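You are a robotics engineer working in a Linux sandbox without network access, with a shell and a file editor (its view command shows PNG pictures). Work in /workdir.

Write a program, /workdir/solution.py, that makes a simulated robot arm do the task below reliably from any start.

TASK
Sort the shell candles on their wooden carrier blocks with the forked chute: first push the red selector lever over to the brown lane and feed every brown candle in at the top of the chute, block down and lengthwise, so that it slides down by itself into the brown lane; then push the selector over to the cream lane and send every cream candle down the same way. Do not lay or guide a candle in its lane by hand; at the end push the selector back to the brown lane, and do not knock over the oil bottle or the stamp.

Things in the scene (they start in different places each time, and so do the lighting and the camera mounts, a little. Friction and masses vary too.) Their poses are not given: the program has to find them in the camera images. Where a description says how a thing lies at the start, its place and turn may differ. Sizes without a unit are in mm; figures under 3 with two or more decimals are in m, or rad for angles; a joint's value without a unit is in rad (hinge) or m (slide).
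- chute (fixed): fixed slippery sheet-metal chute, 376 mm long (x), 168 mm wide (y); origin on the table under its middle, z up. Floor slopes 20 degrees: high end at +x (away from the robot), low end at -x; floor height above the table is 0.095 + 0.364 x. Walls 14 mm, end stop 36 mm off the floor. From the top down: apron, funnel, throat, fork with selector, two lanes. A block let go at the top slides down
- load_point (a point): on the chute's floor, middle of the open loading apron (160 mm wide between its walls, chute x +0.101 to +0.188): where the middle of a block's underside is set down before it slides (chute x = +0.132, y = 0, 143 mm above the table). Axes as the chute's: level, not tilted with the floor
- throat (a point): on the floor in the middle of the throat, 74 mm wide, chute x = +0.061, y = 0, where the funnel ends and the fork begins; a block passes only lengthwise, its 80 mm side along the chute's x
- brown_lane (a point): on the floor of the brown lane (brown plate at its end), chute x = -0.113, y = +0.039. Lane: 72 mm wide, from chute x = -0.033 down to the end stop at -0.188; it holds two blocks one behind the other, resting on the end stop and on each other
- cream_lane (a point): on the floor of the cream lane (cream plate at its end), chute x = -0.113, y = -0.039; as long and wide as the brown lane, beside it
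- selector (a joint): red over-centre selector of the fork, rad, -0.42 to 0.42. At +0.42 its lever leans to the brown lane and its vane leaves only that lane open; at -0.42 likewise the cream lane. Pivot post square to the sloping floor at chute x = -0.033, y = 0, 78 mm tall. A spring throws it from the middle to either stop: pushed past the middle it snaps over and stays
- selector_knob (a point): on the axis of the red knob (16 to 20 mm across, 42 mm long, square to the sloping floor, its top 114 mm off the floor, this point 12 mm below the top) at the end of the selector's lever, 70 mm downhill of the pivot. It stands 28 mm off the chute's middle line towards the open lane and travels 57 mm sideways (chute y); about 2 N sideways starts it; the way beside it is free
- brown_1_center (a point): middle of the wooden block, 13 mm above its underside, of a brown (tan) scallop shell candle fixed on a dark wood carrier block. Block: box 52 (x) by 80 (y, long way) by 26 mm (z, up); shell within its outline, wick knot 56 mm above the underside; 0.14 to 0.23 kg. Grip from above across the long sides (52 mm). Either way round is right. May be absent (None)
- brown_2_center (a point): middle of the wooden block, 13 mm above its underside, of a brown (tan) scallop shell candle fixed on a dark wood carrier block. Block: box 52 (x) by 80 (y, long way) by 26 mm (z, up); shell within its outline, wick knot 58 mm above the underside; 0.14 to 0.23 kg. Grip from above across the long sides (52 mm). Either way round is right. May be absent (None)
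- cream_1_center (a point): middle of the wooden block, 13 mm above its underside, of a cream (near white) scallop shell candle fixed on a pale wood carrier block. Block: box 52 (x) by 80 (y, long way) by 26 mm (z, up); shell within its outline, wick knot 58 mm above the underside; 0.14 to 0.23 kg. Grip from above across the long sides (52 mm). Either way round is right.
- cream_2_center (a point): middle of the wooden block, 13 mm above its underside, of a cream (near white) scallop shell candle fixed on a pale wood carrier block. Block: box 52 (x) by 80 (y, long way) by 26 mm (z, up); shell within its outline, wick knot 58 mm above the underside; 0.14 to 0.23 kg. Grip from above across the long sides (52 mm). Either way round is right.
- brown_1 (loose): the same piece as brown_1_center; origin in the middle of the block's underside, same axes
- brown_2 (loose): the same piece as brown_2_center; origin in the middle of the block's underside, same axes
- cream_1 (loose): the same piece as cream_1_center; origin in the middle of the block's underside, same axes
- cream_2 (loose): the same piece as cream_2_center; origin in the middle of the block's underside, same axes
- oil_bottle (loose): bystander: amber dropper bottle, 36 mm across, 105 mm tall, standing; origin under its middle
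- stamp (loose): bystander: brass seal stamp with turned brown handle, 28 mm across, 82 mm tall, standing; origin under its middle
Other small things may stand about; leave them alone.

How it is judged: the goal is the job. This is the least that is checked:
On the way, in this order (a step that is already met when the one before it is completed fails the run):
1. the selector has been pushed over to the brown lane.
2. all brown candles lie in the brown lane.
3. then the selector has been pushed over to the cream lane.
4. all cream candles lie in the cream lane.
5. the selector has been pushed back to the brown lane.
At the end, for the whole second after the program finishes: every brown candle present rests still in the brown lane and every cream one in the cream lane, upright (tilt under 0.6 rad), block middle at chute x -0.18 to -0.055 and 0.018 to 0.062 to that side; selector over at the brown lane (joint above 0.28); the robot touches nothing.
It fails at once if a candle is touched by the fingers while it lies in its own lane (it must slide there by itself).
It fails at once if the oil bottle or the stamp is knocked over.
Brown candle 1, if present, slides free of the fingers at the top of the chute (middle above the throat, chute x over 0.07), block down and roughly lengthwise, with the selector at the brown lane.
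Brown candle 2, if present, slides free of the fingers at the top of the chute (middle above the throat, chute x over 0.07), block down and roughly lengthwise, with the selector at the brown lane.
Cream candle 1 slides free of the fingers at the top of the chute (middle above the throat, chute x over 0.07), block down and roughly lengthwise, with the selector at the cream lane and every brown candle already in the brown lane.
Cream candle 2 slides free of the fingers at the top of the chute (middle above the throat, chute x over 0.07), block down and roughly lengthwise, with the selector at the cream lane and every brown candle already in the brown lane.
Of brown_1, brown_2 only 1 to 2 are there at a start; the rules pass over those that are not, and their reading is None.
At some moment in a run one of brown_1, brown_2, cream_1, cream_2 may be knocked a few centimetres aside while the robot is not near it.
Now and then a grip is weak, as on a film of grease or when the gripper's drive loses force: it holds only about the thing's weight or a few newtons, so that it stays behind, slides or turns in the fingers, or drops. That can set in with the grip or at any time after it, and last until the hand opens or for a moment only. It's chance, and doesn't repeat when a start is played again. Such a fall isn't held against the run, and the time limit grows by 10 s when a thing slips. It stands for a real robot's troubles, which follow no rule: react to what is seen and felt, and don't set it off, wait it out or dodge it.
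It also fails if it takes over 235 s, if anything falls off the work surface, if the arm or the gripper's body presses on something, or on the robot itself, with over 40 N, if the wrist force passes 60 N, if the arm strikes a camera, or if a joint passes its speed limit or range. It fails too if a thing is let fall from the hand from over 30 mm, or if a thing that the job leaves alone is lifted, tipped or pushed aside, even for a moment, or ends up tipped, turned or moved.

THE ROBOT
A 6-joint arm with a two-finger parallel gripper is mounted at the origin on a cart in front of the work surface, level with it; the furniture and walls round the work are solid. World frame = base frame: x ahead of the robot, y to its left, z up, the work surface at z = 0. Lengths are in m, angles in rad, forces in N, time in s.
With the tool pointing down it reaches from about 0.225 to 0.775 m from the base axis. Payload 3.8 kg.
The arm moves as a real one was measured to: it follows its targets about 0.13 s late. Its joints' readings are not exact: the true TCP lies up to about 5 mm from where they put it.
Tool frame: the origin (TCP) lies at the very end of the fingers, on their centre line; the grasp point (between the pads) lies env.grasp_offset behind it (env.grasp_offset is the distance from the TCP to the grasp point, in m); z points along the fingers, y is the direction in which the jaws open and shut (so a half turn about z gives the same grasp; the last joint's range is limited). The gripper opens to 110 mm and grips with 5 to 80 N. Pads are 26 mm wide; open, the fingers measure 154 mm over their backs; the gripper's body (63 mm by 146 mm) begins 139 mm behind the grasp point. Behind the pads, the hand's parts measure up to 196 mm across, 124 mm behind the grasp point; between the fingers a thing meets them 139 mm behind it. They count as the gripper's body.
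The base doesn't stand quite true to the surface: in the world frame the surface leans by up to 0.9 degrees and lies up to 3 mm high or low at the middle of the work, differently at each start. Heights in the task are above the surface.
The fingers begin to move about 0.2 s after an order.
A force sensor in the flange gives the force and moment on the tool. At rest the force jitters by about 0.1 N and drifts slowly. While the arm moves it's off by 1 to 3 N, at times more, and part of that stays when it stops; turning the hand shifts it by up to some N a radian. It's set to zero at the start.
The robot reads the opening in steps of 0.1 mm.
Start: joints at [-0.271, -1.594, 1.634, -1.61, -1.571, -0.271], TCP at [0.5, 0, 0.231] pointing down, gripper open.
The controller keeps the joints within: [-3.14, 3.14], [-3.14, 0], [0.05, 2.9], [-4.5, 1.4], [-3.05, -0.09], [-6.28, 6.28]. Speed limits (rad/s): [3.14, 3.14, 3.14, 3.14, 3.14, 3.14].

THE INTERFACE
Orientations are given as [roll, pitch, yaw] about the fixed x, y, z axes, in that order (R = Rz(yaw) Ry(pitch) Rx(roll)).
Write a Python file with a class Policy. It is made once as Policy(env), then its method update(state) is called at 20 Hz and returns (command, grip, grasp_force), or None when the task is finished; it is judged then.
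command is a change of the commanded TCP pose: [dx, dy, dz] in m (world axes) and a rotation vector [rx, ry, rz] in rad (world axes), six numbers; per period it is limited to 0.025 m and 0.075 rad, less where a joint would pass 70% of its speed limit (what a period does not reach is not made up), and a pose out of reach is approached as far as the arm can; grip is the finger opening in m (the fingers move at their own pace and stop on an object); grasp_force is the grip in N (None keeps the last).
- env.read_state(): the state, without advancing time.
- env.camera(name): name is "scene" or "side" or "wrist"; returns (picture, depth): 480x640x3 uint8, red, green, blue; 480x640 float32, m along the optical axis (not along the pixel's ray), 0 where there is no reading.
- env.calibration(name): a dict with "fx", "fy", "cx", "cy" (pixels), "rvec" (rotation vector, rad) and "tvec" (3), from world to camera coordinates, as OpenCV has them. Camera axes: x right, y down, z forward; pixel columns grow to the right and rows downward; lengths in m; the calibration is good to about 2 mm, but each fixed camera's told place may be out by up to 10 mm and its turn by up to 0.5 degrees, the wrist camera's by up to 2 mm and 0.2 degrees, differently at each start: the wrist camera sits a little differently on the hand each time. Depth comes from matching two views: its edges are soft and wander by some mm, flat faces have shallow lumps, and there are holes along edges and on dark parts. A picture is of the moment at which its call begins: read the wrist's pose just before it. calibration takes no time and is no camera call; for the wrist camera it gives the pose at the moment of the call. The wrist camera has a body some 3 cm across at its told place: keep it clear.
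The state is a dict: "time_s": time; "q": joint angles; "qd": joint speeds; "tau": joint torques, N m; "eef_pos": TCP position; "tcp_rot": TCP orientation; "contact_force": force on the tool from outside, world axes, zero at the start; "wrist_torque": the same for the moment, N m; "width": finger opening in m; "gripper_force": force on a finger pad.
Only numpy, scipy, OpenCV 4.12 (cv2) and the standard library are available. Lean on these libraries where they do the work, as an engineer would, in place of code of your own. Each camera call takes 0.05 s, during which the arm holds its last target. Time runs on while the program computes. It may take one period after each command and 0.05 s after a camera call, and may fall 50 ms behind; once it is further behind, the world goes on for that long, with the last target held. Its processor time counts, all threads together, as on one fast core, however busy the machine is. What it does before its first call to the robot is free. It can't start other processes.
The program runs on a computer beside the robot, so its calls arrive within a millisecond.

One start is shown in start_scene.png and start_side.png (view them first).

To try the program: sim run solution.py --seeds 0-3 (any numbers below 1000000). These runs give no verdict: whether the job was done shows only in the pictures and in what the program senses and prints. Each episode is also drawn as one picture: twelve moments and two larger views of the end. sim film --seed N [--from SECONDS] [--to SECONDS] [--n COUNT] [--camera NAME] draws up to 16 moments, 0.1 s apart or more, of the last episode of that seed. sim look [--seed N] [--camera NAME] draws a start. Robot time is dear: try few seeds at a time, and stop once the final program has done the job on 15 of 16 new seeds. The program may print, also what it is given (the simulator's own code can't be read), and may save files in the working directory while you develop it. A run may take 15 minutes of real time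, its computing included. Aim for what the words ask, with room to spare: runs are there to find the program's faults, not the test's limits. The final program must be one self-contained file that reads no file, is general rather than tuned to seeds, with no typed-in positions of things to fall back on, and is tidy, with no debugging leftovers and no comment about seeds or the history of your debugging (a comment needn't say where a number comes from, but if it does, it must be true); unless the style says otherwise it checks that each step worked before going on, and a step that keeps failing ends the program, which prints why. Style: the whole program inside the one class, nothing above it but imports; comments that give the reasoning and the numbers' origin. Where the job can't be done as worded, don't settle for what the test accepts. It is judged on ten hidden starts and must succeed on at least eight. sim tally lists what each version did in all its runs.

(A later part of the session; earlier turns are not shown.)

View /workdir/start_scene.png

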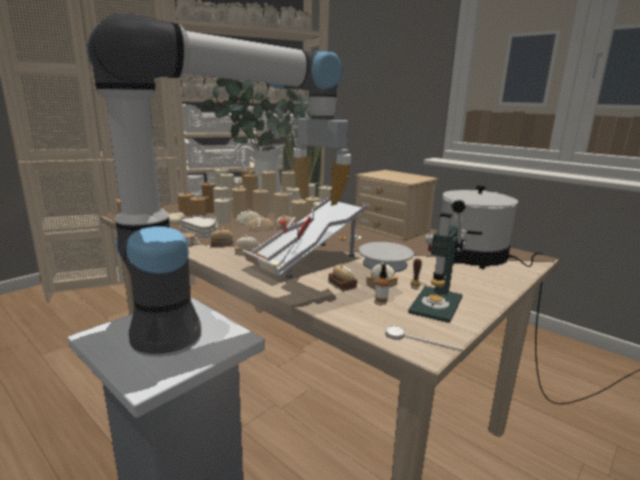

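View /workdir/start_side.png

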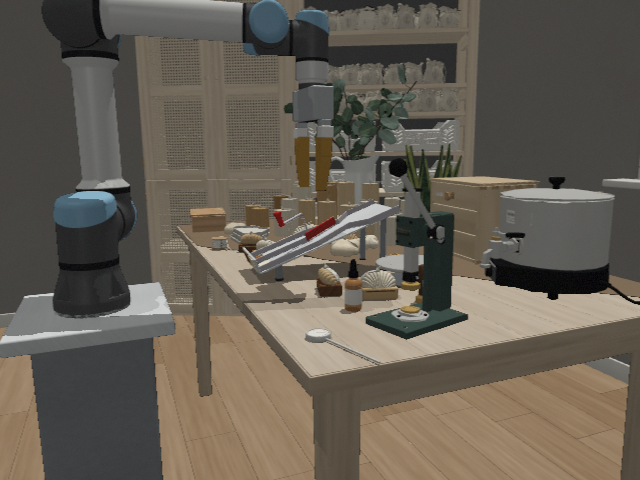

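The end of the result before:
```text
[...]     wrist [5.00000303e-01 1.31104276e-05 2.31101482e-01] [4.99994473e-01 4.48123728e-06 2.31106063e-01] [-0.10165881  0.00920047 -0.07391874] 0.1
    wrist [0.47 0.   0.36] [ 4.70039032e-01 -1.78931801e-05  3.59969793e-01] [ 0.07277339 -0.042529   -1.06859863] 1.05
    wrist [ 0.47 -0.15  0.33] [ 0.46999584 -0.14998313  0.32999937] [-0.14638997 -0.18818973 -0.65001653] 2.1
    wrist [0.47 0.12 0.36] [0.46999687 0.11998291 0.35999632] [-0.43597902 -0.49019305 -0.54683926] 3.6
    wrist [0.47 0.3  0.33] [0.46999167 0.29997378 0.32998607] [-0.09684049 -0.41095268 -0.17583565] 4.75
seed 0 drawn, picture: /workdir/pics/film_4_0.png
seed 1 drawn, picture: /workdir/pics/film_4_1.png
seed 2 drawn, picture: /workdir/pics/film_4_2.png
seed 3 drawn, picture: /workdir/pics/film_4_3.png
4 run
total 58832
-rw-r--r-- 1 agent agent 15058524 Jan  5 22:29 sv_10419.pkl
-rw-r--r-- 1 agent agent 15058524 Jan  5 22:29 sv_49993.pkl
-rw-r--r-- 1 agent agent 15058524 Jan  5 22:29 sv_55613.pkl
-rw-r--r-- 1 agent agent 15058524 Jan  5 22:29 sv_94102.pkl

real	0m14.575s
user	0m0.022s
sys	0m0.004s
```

```bash
cd /workdir; cat > u.py <<'E'
import numpy as np,cv2,pickle,glob
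def cloud(f):
    c=f['cal'];d=f['d'];v,u=np.mgrid[:480,:640]
    P=np.dstack([(u-c['cx'])/c['fx']*d,(v-c['cy'])/c['fy']*d,d])
    R=cv2.Rodrigues(np.array(c['rvec']))[0]
    return (P-c['tvec'])@R
def cm(z,lo,hi,ok=None):
    o=cv2.applyColorMap(np.clip((np.nan_to_num(z)-lo)/(hi-lo)*255,0,255).astype(np.uint8),cv2.COLORMAP_TURBO)
    if ok is not None:o[~ok]=0
    return o
E
python3 -c "
from u import *
fs=sorted(glob.glob('data/sv*'))
D=pickle.load(open(fs[0],'rb'))
for f in D[:3]:
  c=f['cal'];R=cv2.Rodrigues(np.array(c['rvec']))[0];print(-R.T@c['tvec'],R)
rows=[]
for f in D[3:]:
  P=cloud(f);rows.append(np.hstack([f['im'][...,::-1],cm(P[...,2],-.01,.2,f['d']>0),cm(P[...,2],-.01,.06,f['d']>0)]))
cv2.imwrite('m.png',np.vstack(rows))
cv2.imwrite('m2.png',np.vstack([np.hstack([f['im'][...,::-1] for f in pickle.load(open(x,'rb'))[4:]]) for x in fs[1:]]))
"
```

View /workdir/m.png

View /workdir/m2.png

```text
[-0.39346207 -0.78585933  0.47741855] [[ 0.68273384 -0.72987766  0.03395729]
 [-0.18250388 -0.21534826 -0.95933178]
 [ 0.70750748  0.64877094 -0.28023105]]
[ 0.03255442 -1.18197034  0.32467364] [[ 0.92755703 -0.37110845  0.04377758]
 [-0.0239881  -0.17604397 -0.98408998]
 [ 0.37291089  0.91174944 -0.17219301]]
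[ 0.58442514 -0.02229845  0.45224767] [[ 1.19143042e-04 -9.99999984e-01 -1.30900579e-04]
 [-9.67683777e-01 -1.48301569e-04  2.52166782e-01]
 [-2.52166797e-01  9.66264489e-05 -9.67683779e-01]]
```

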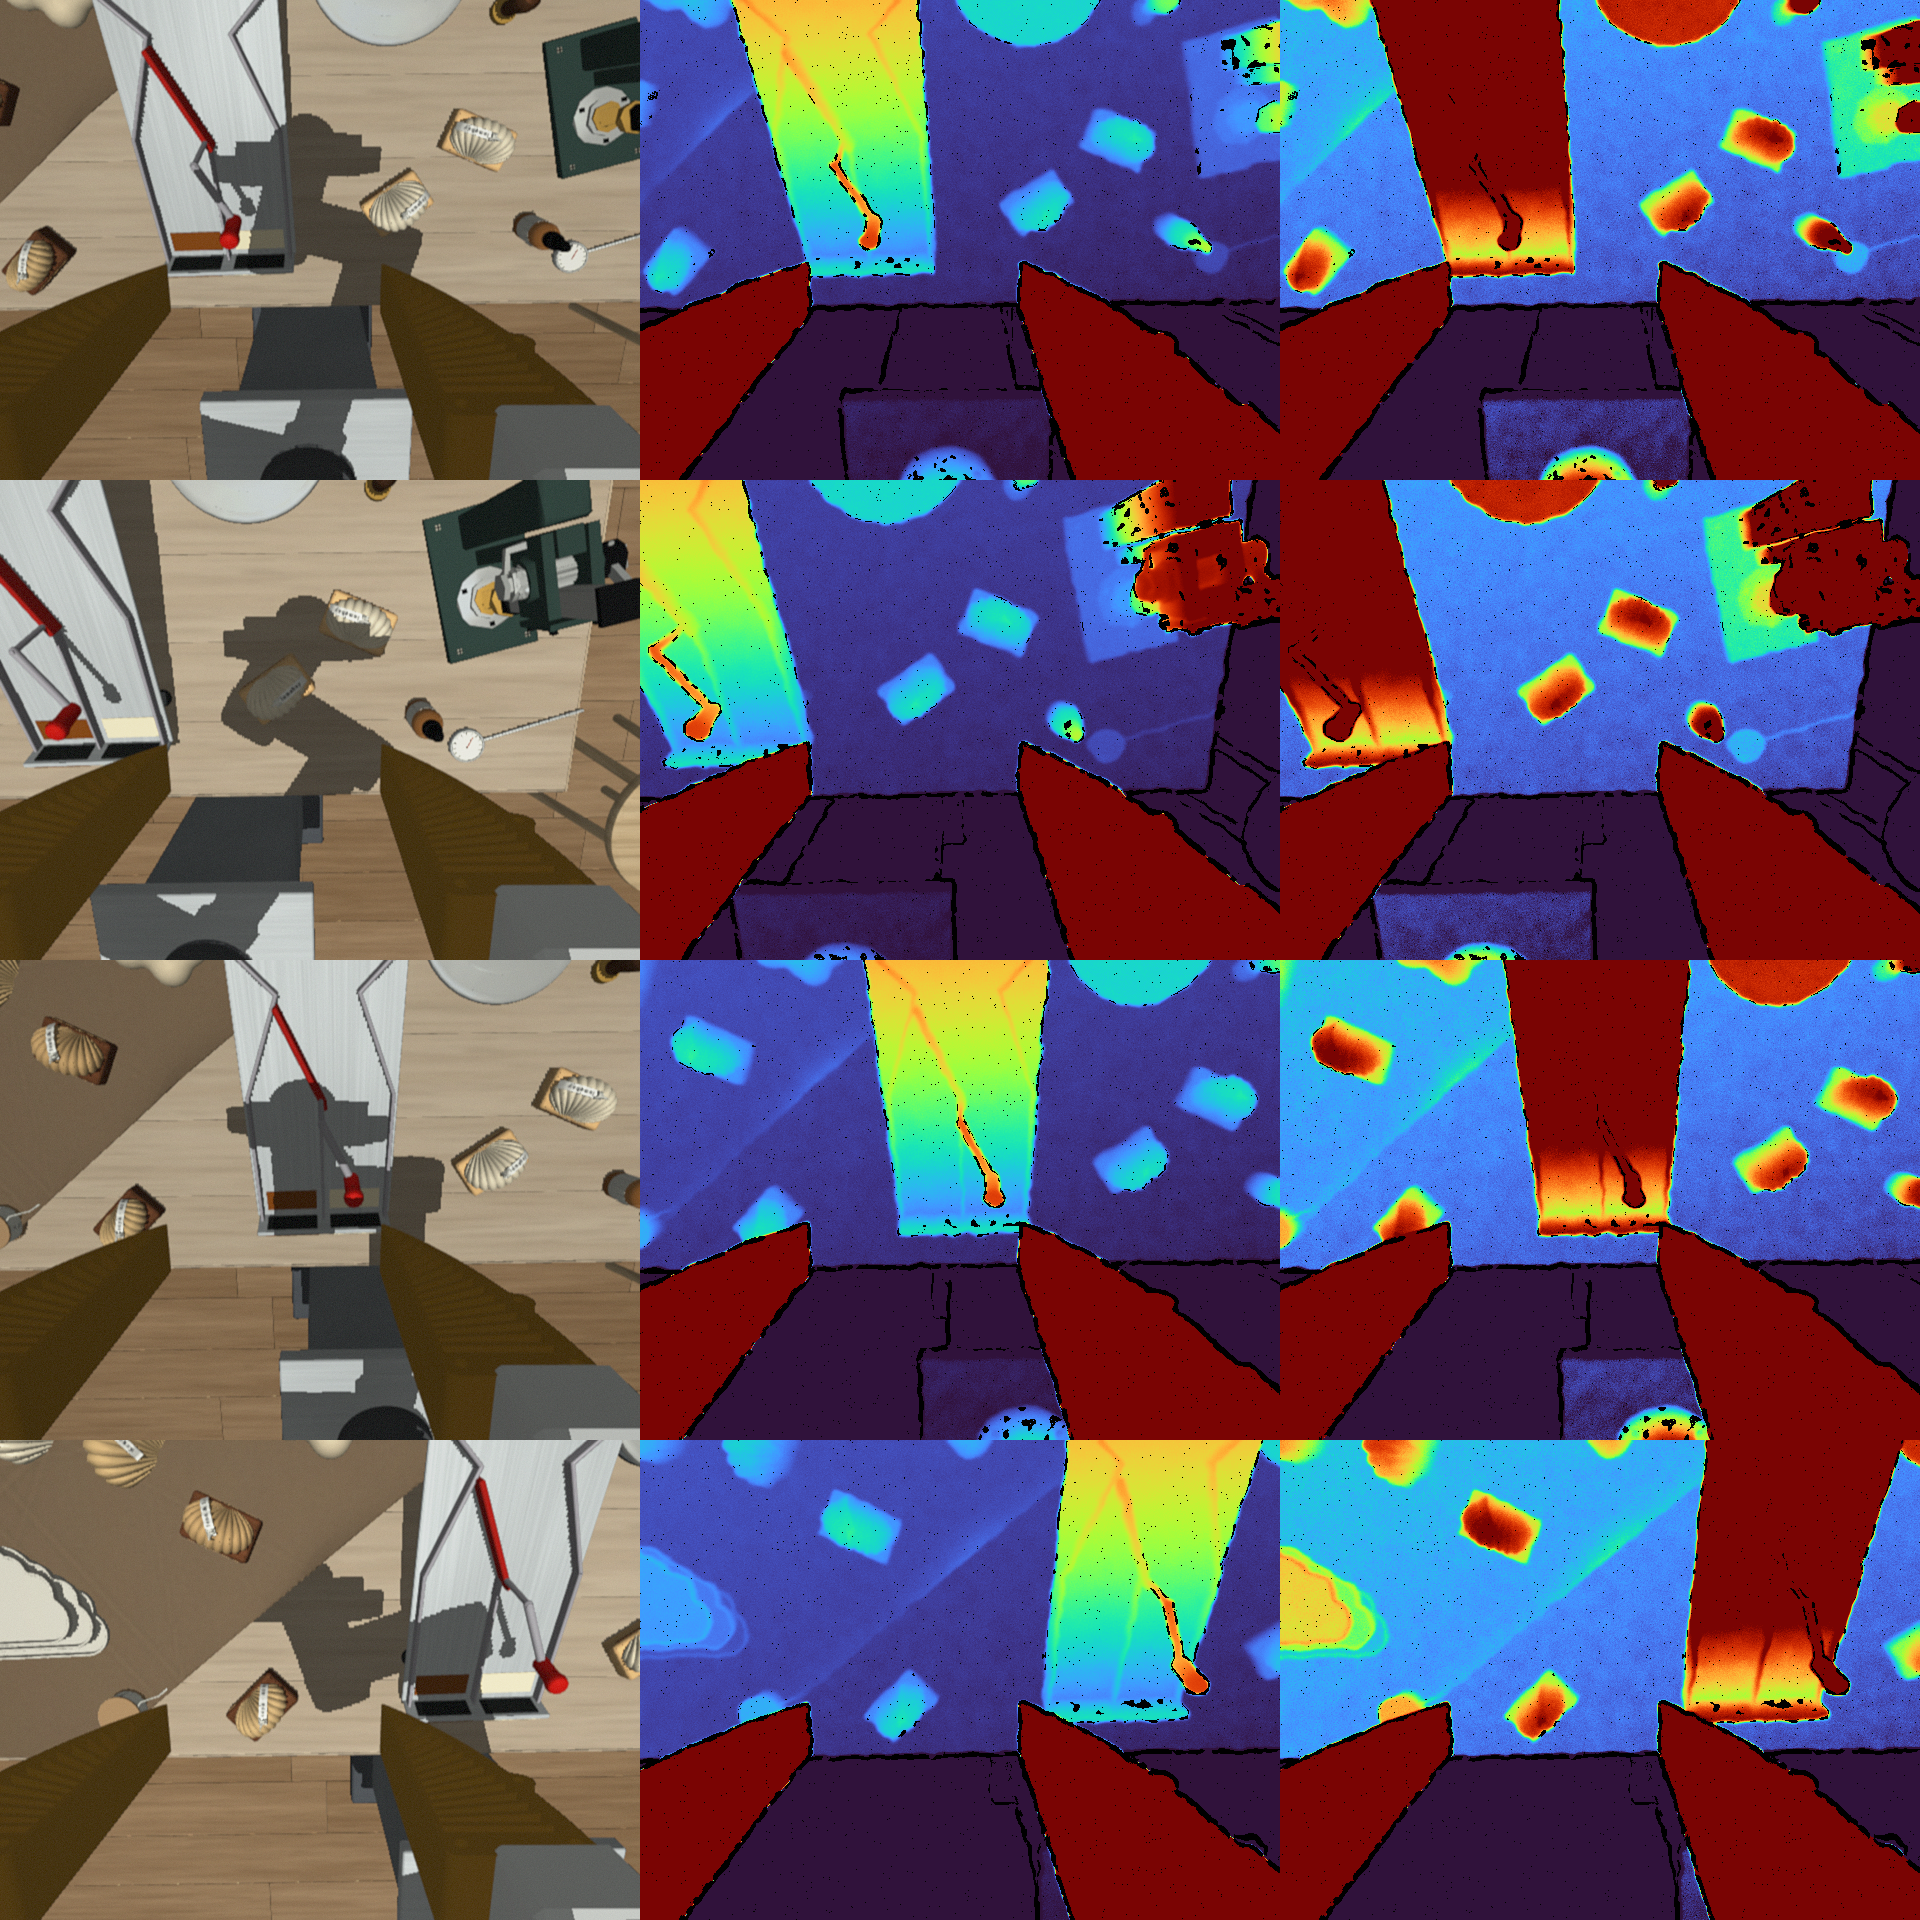

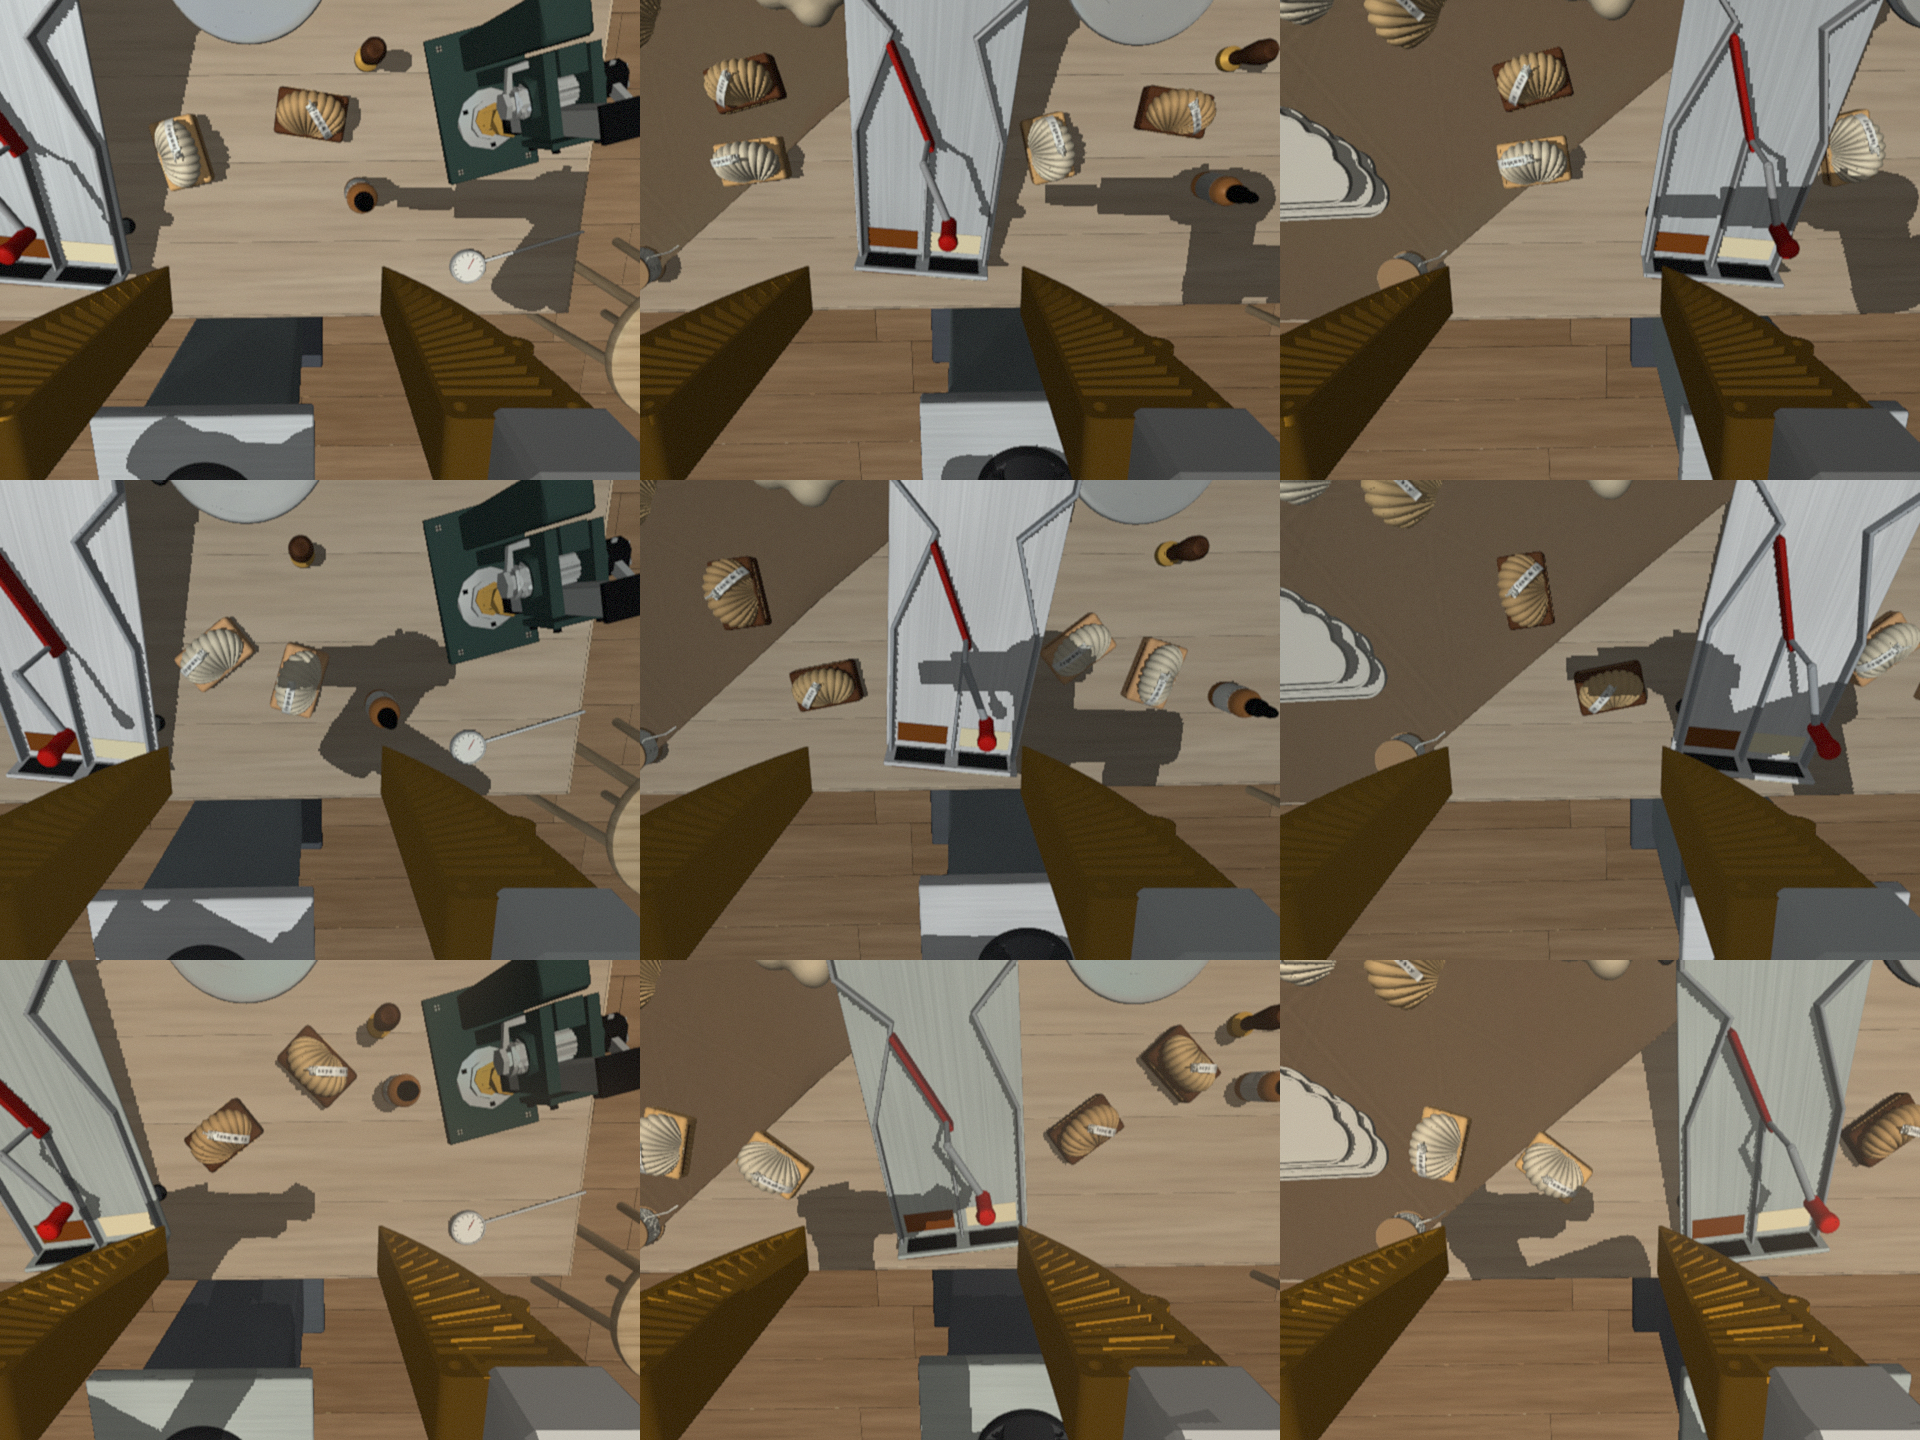

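```bash
cd /workdir; python3 -c "
from u import *
from scipy.spatial.transform import Rotation as Rot
fs=sorted(glob.glob('data/sv*'))
D=pickle.load(open(fs[1],'rb'))
def top(fr):
  H=np.full((400,700),-1.);C=np.zeros((400,700,3),np.uint8)
  for f in fr:
    P=cloud(f);ok=f['d']>.27;P=P[ok];c=f['im'][ok]
    i=((1.0-P[:,0])/.002).astype(int);j=((.7-P[:,1])/.002).astype(int)
    k=(i>=0)&(i<400)&(j>=0)&(j<700)&(P[:,2]<.45);i,j,P,c=i[k],j[k],P[k],c[k]
    o=np.argsort(P[:,2]);i,j,P,c=i[o],j[o],P[o],c[o]
    k=P[:,2]>H[i,j];H[i[k],j[k]]=P[k,2];C[i[k],j[k]]=c[k]
  return np.hstack([C[...,::-1],cm(H,-.01,.35,H>-.1)])
f=D[3];P=cloud(f);ok=(f['d']>0)&(f['d']<.27)
T=Rot.from_euler('xyz',f['st']['tcp_rot']).inv().apply(P[ok]-f['st']['eef_pos'])
for z in np.arange(0.005,-.16,-.01):
  for sg in (1,-1):
    k=(abs(T[:,2]-z)<.005)&(T[:,1]*sg>0)
    if k.sum()>10:print(round(z,3),np.percentile(T[k,0],[1,99]).round(4),np.percentile(T[k,1],[1,50,99]).round(4),end='  |  ')
  print()
cv2.imwrite('m.png',np.vstack([top(D[3:]),top(D[:2])]))
cv2.imwrite('m2.png',np.hstack([cv2.resize(D[0]['im'][40:240,240:400,::-1],None,fx=4,fy=4),cv2.resize(D[1]['im'][40:240,240:400,::-1],None,fx=4,fy=4)]))
"
```

View /workdir/m.png

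View /workdir/m2.png

```text
0.005 [-0.0103  0.0217] [0.0563 0.0587 0.099 ]  |  0.005 [-0.0103  0.049 ] [-0.1137 -0.0575 -0.0561]  |  
-0.005 [-0.0118  0.0217] [0.0544 0.0554 0.0985]  |  -0.005 [-0.012   0.0353] [-0.0955 -0.0572 -0.0547]  |  
-0.015 [-0.012   0.0345] [0.0543 0.0555 0.1082]  |  -0.015 [-0.0122  0.0316] [-0.101  -0.058  -0.0543]  |  
-0.025 [-0.0122  0.0214] [0.0542 0.0554 0.1054]  |  -0.025 [-0.0123  0.0332] [-0.0957 -0.059  -0.0541]  |  
-0.035 [-0.0123  0.0265] [0.0545 0.056  0.094 ]  |  -0.035 [-0.0125  0.0247] [-0.0935 -0.0615 -0.0541]  |  
-0.045 [-0.0124  0.0234] [0.0543 0.0561 0.095 ]  |  -0.045 [-0.0125  0.018 ] [-0.089  -0.0629 -0.0541]  |  
-0.055 [-0.0123  0.0283] [0.0542 0.0564 0.0891]  |  -0.055 [-0.0125  0.014 ] [-0.0886 -0.0636 -0.054 ]  |  
-0.065 [-0.0128  0.0187] [0.0542 0.0577 0.0875]  |  -0.065 [-0.0125  0.0175] [-0.0931 -0.0651 -0.0541]  |  
-0.075 [-0.0127  0.0175] [0.0545 0.0593 0.0868]  |  -0.075 [-0.0124  0.0173] [-0.0975 -0.0677 -0.0543]  |  
-0.085 [-0.0128  0.0183] [0.0543 0.0577 0.0844]  |  -0.085 [-0.0127  0.0156] [-0.0946 -0.0703 -0.0542]  |  
-0.095 [-0.0128  0.0165] [0.0544 0.0557 0.0779]  |  -0.095 [-0.0125  0.0133] [-0.0957 -0.0685 -0.0541]  |  
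-0.105 [-0.0127  0.0139] [0.0542 0.0555 0.0706]  |  -0.105 [-0.0127  0.012 ] [-0.0972 -0.0678 -0.0541]  |  
-0.115 [-0.0127  0.0124] [0.0542 0.0553 0.0649]  |  -0.115 [-0.013   0.0107] [-0.0967 -0.0668 -0.0542]  |  
-0.125 [-0.0129  0.0077] [0.0546 0.0567 0.0607]  |  -0.125 [-0.0145  0.0064] [-0.0944 -0.0662 -0.0547]  |  
-0.135 [-0.0146 -0.0033] [-0.0939 -0.0773 -0.0659]  |  
-0.145 [-0.0145 -0.011 ] [-0.0898 -0.0776 -0.0665]  |
```

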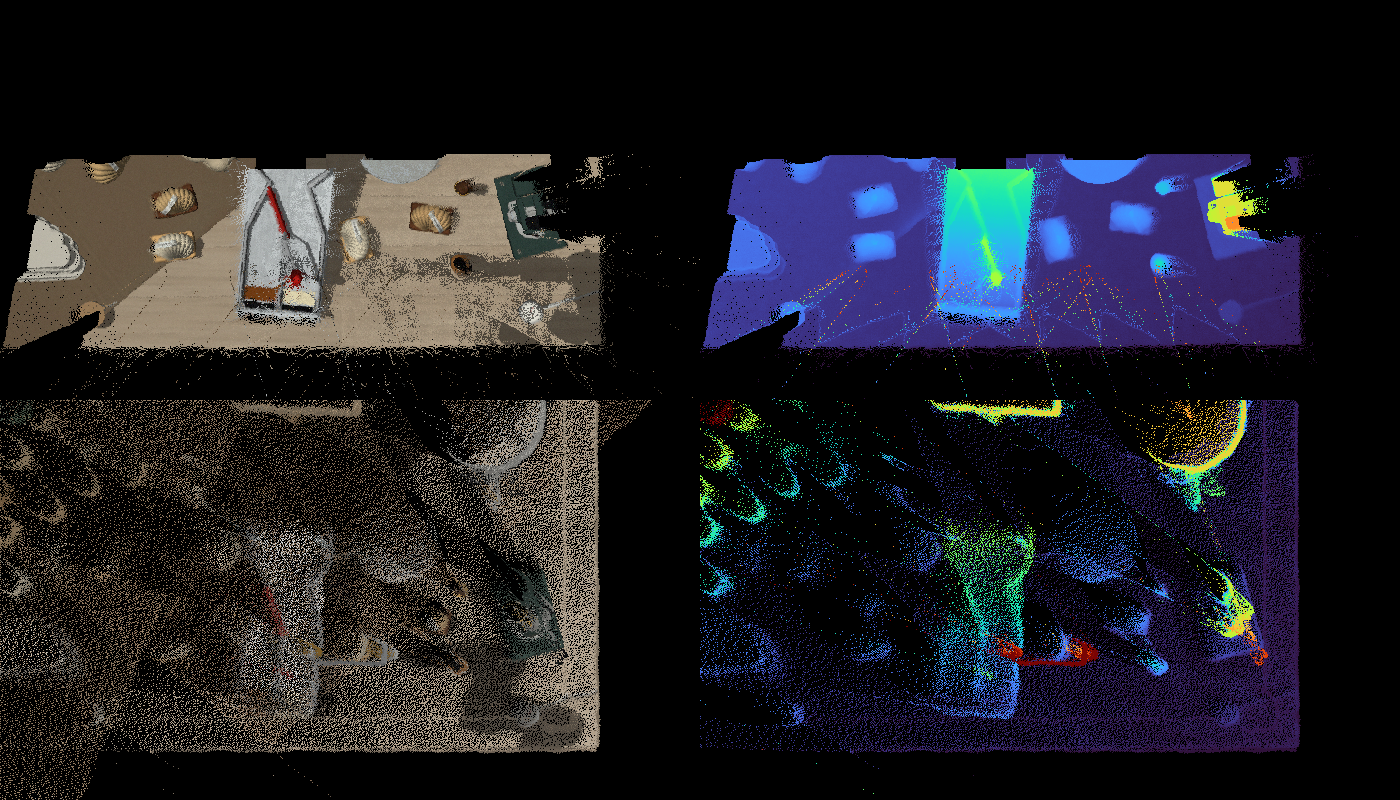

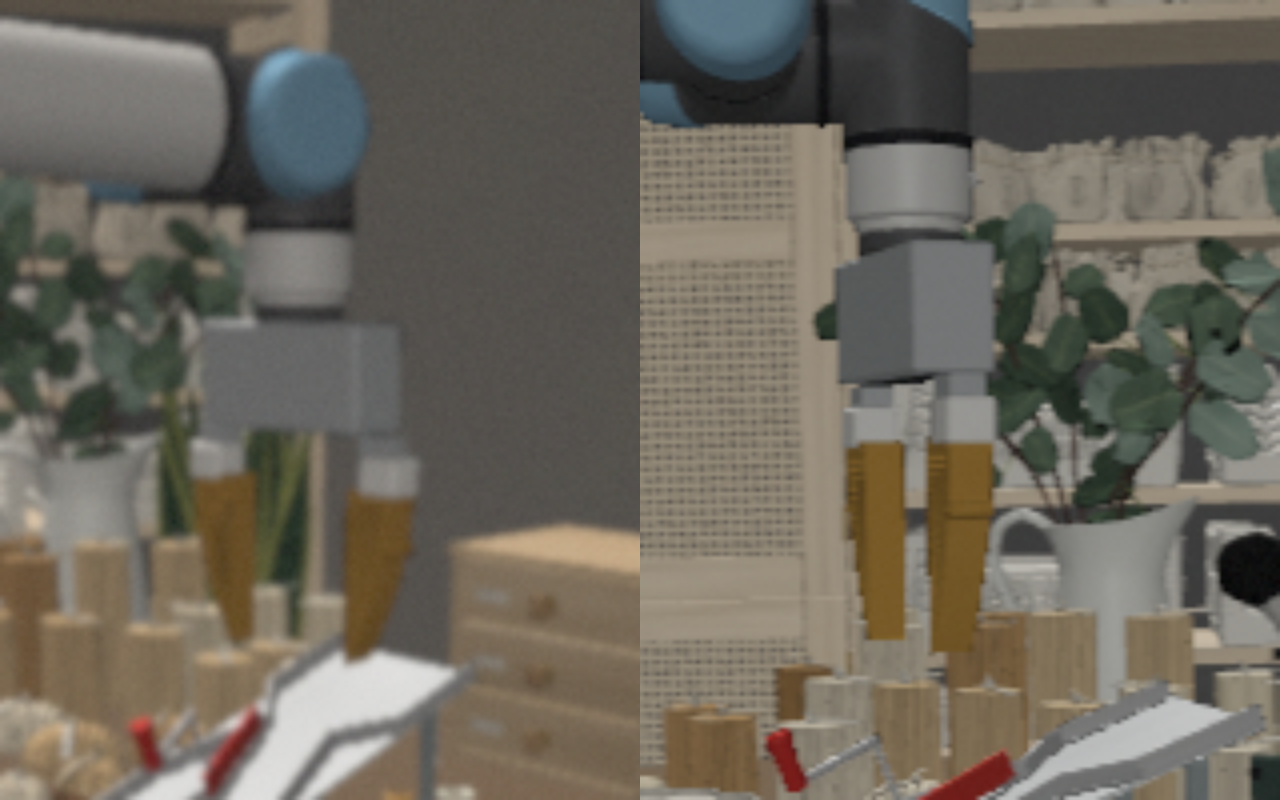

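```bash
cd /workdir; cat > a1.py <<'E'
from u import *
from scipy.spatial.transform import Rotation as Rot
from scipy import ndimage as ni
fs=sorted(glob.glob('data/sv*'))
D=pickle.load(open(fs[1],'rb'))
f=D[3];P=cloud(f);ok=(f['d']>0)&(f['d']<.27)
T=Rot.from_euler('xyz',f['st']['tcp_rot']).inv().apply(P[ok]-f['st']['eef_pos'])
for z in np.arange(0.0,-.15,-.01):
    k=(abs(T[:,2]-z)<.002)&(T[:,1]<0)&(T[:,0]<-.009)
    if k.sum()>5:print(round(z,3),(-T[k,1].min()-.0552).round(4))
allp=[];tiles=[]
for fn in fs:
  D=pickle.load(open(fn,'rb'))
  for f in D[2:]:
    P=cloud(f);d=f['d'];ok=(d>0)&~ni.binary_dilation((d>0)&(d<.25),iterations=8)
    Q=P[ok&(abs(P[...,2])<.012)&(P[...,0]>.3)][::7]
    for t in (.006,.003,.002):
        A=np.c_[Q[:,:2],np.ones(len(Q))];c=np.linalg.lstsq(A,Q[:,2],rcond=None)[0];Q=Q[abs(A@c-Q[:,2])<t]
    h=P[...,2]-P[...,:2]@c[:2]-c[2]
    cal=f['cal'];R=cv2.Rodrigues(np.array(cal['rvec']))[0];o=-R.T@cal['tvec']
    print(fn,c.round(4),(c@[.5,.1,1]).round(4))
    L,n=ni.label(ni.binary_closing(ok&(h>.015)))
    for i in range(1,n+1):
        m=(L==i)&ok
        if m.sum()<800:continue
        (cx,cy),(a,b),an=cv2.minAreaRect(P[m][:,:2].astype(np.float32)*1000)
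        if a<b:a,b,an=b,a,an+90
        if not(70<a<105 and 45<b<75):continue
        sh=np.median(f['im'][m&(h>.038)],0)
        an=np.radians(an);Rz=np.array([[np.cos(an),-np.sin(an)],[np.sin(an),np.cos(an)]])
        l=np.dstack([(P[...,:2]-[cx/1e3,cy/1e3])@Rz,h])
        th=np.degrees(np.arctan(np.hypot(cx/1e3-o[0],cy/1e3-o[1])/o[2]))
        px=f['im'][m&(h>.035)].astype(float)
        print('   ',np.round([cx,cy,a,b,np.degrees(an)%180,h[m].max()*1e3,th],1),sh,np.median(px[:,2]/px[:,0]).round(2))
        if th<18: allp.append(l[ok&(abs(l[...,0])<.055)&(abs(l[...,1])<.04)])
im=np.zeros((400,1600,3),np.uint8)
for k,l in enumerate(allp):
    for ax in (0,1):
        for p in l[abs(l[:,1-ax])<.004]: cv2.circle(im,(int(400+800*ax+p[ax]*6000),int(380-p[2]*6000)),1,(255,255,255),-1)
        for p in l[abs(abs(l[:,1-ax])-(.018,.03)[ax])<.001]: cv2.circle(im,(int(400+800*ax+p[ax]*6000),int(380-p[2]*6000)),1,(0,255,0),-1)
for g in range(-6,7):
    for ax in (0,1):cv2.line(im,(400+800*ax+60*g,0),(400+800*ax+60*g,400),(0,0,120))
    cv2.line(im,(0,380-60*g),(1600,380-60*g),(0,0,120))
cv2.imwrite('m.png',im)
E
python3 a1.py
```

View /workdir/m.png

```text
0.0 0.0064
-0.01 0.0094
-0.02 0.0154
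-0.03 0.0211
-0.04 0.0239
-0.05 0.0284
-0.06 0.0306
-0.07 0.0344
-0.08 0.0399
-0.09 0.0382
-0.1 0.0389
-0.11 0.0409
-0.12 0.0445
-0.13 0.0437
-0.14 0.0369
data/sv_10419.pkl [ 0.0195  0.0059 -0.009 ] 0.0014
    [ 531.  -223.9   96.1   56.8   68.2   65.3   24.8] [179. 173. 150.] 0.82
    [ 447.4 -125.5   81.8   67.8  124.8   65.4   20.8] [167. 161. 140.] 0.82
data/sv_10419.pkl [ 0.0208  0.0066 -0.0097] 0.0013
    [ 532.4 -221.    89.7   56.1   68.4   65.4   19. ] [182.5 175.  152. ] 0.82
    [ 449.4 -124.3   83.2   67.1  124.2   65.3   14.1] [179. 173. 150.] 0.82
    [371.9 352.5  96.2  56.2 137.5  62.   35.7] [165.  142.  101.5] 0.59
data/sv_10419.pkl [ 0.0189  0.0038 -0.0089] 0.001
    [ 529.2 -218.3   82.2   55.6   67.4   64.9    5.4] [166.  159.5 139. ] 0.82
    [ 448.8 -121.    84.4   57.3  124.5   65.7   12. ] [93. 89. 77.] 0.83
data/sv_10419.pkl [ 0.0214  0.0087 -0.0103] 0.0013
    [588.4 392.   92.   58.   65.2  63.4  27. ] [159. 131.  90.] 0.56
    [ 535.3 -222.9   94.3   59.7   67.1   64.3   28.9] [181. 174. 152.] 0.82
    [ 452.  -125.4   85.3   70.3  126.1   64.    22.9] [179. 172. 149.] 0.82
    [377.5 348.3  86.9  53.5 135.   61.7  27.8] [166. 143. 103.] 0.6
data/sv_10419.pkl [ 0.0212  0.0112 -0.0112] 0.0006
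    [590.7 389.4  85.1  55.5  64.9  64.   12. ] [174. 144.  99.] 0.56
    [376.6 349.8  87.2  57.2 133.8  62.1  19.2] [187. 161. 115.] 0.6
data/sv_49993.pkl [ 0.0081  0.0085 -0.002 ] 0.0029
    [ 562.9 -166.2   88.    54.9   81.2   66.1   17.8] [143. 117.  80.] 0.54
    [519.3 -12.2  83.4  55.2  11.8  65.3   8.3] [165. 157. 137.] 0.81
data/sv_49993.pkl [ 0.009   0.009  -0.0024] 0.003
    [ 563.5 -164.7   85.9   55.9   83.4   64.8   13.8] [149. 123.  84.] 0.55
    [520.3 -11.9  82.5  54.1  14.6  66.6   3.5] [173. 165. 144.] 0.81
data/sv_49993.pkl [ 0.0073  0.0065 -0.0021] 0.0022
    [ 562.3 -163.6   83.    56.2   83.1   65.1    1.2] [151. 125.  86.] 0.55
    [517.9 -11.5  81.1  59.6  18.6  65.2  16.7] [173. 165. 143.] 0.82
data/sv_49993.pkl [ 0.0097  0.0113 -0.0026] 0.0034
    [597.9 352.1  89.2  57.4 103.2  63.7  23.9] [141. 119.  84.] 0.58
    [ 566.4 -166.5   95.2   56.7   80.2   65.1   24.5] [145. 120.  81.] 0.55
    [522.  -13.8  83.   61.1  11.1  65.3  11.3] [170. 162. 141.] 0.81
    [506.3 355.9  91.8  54.2  97.9  64.5  24.3] [145. 137. 119.] 0.81
data/sv_49993.pkl [ 0.0097  0.0139 -0.003 ] 0.0032
    [599.9 350.8  81.6  56.6 102.9  61.7   8.9] [152. 129.  91.] 0.58
    [507.8 354.1  83.8  53.3  97.2  63.6   9.2] [161. 152. 131.] 0.81
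data/sv_55613.pkl [0.0041 0.0105 0.0061] 0.0092
    [495.5 -50.3  82.2  54.7 129.3  66.7  11.7] [77. 75. 66.] 0.85
    [ 466.1 -149.4   80.9   56.2  163.3   65.4   21. ] [125. 121. 108.] 0.85
    [450.3 261.4  85.1  54.6 102.1  64.5  34.8] [109.  94.  68.] 0.6
data/sv_55613.pkl [0.0043 0.0097 0.0063] 0.0094
    [495.9 -50.9  81.4  54.5 131.1  64.8   6.4] [95. 93. 87.] 0.85
    [ 464.5 -147.    81.6   56.4  162.5   64.1   14.8] [81. 78. 69.] 0.85
    [449.7 267.   92.6  53.   99.6  65.6  27.9] [133. 115.  82.] 0.61
data/sv_55613.pkl [0.004  0.0086 0.0066] 0.0095
    [492.8 -48.5  85.5  57.4 129.4  65.1  14.1] [156. 151. 133.] 0.84
    [ 462.  -147.7   84.5   54.3  161.2   65.1    9.8] [97. 93. 84.] 0.85
data/sv_55613.pkl [0.0045 0.0111 0.0057] 0.0091
    [560.9 366.2  82.6  71.9   8.2  64.8  24.8] [127. 108.  76.] 0.57
    [ 467.5 -147.4   80.8   57.7  163.8   64.4   24.1] [152. 148. 131.] 0.84
    [450.8 265.   86.2  54.4 101.6  64.5  18.7] [137. 118.  84.] 0.61
data/sv_55613.pkl [0.0052 0.0132 0.0044] 0.0083
    [565.  360.4  80.6  56.1   7.   65.2   8.6] [140. 118.  82.] 0.57
    [454.8 264.   81.   54.5  99.2  63.8  10.3] [80. 69. 51.] 0.62
data/sv_94102.pkl [-0.0078 -0.0006  0.008 ] 0.0041
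    [ 571.3 -170.9   84.8   56.3   47.2   64.4   18.3] [149. 123.  85.] 0.57
    [494.  -60.5  82.3  56.5 127.5  66.6  12.2] [146. 117.  79.] 0.54
data/sv_94102.pkl [-0.0072 -0.      0.0079] 0.0043
    [ 570.9 -170.7   83.3   55.1   45.9   63.8   14.4] [157. 130.  91.] 0.57
    [494.1 -60.   82.4  54.2 127.5  64.7   7. ] [152. 122.  83.] 0.55
data/sv_94102.pkl [-0.0081 -0.0028  0.008 ] 0.0036
    [ 570.2 -171.    82.5   54.2   45.6   63.7    1.6] [164. 136.  95.] 0.57
    [492.7 -58.7  85.   55.  128.5  64.5  13.2] [159. 127.  85.] 0.53
data/sv_94102.pkl [-0.0064  0.0023  0.0074] 0.0044
    [ 573.5 -170.5   85.7   56.8   45.7   64.3   24.8] [151. 125.  87.] 0.57
    [496.4 -60.1  83.8  56.1 127.3  64.7  16.1] [149. 120.  82.] 0.55
    [476.9 464.2  88.4  58.  164.7  57.7  32.8] [169. 155. 129.] 0.76
    [446.7 335.4  83.5  69.1  51.3  64.3  24.2] [176. 163. 138.] 0.77
data/sv_94102.pkl [-0.0061  0.0047  0.0064] 0.0038
    [500.2 -60.2  86.2  60.9 129.5  66.1  31.8] [145. 117.  80.] 0.55
    [481.2 468.5  86.2  63.3 166.3  64.4  20.3] [185.  171.  143.5] 0.77
    [450.8 332.9  83.   60.   52.8  64.4  12. ] [184. 170. 143.] 0.76
```

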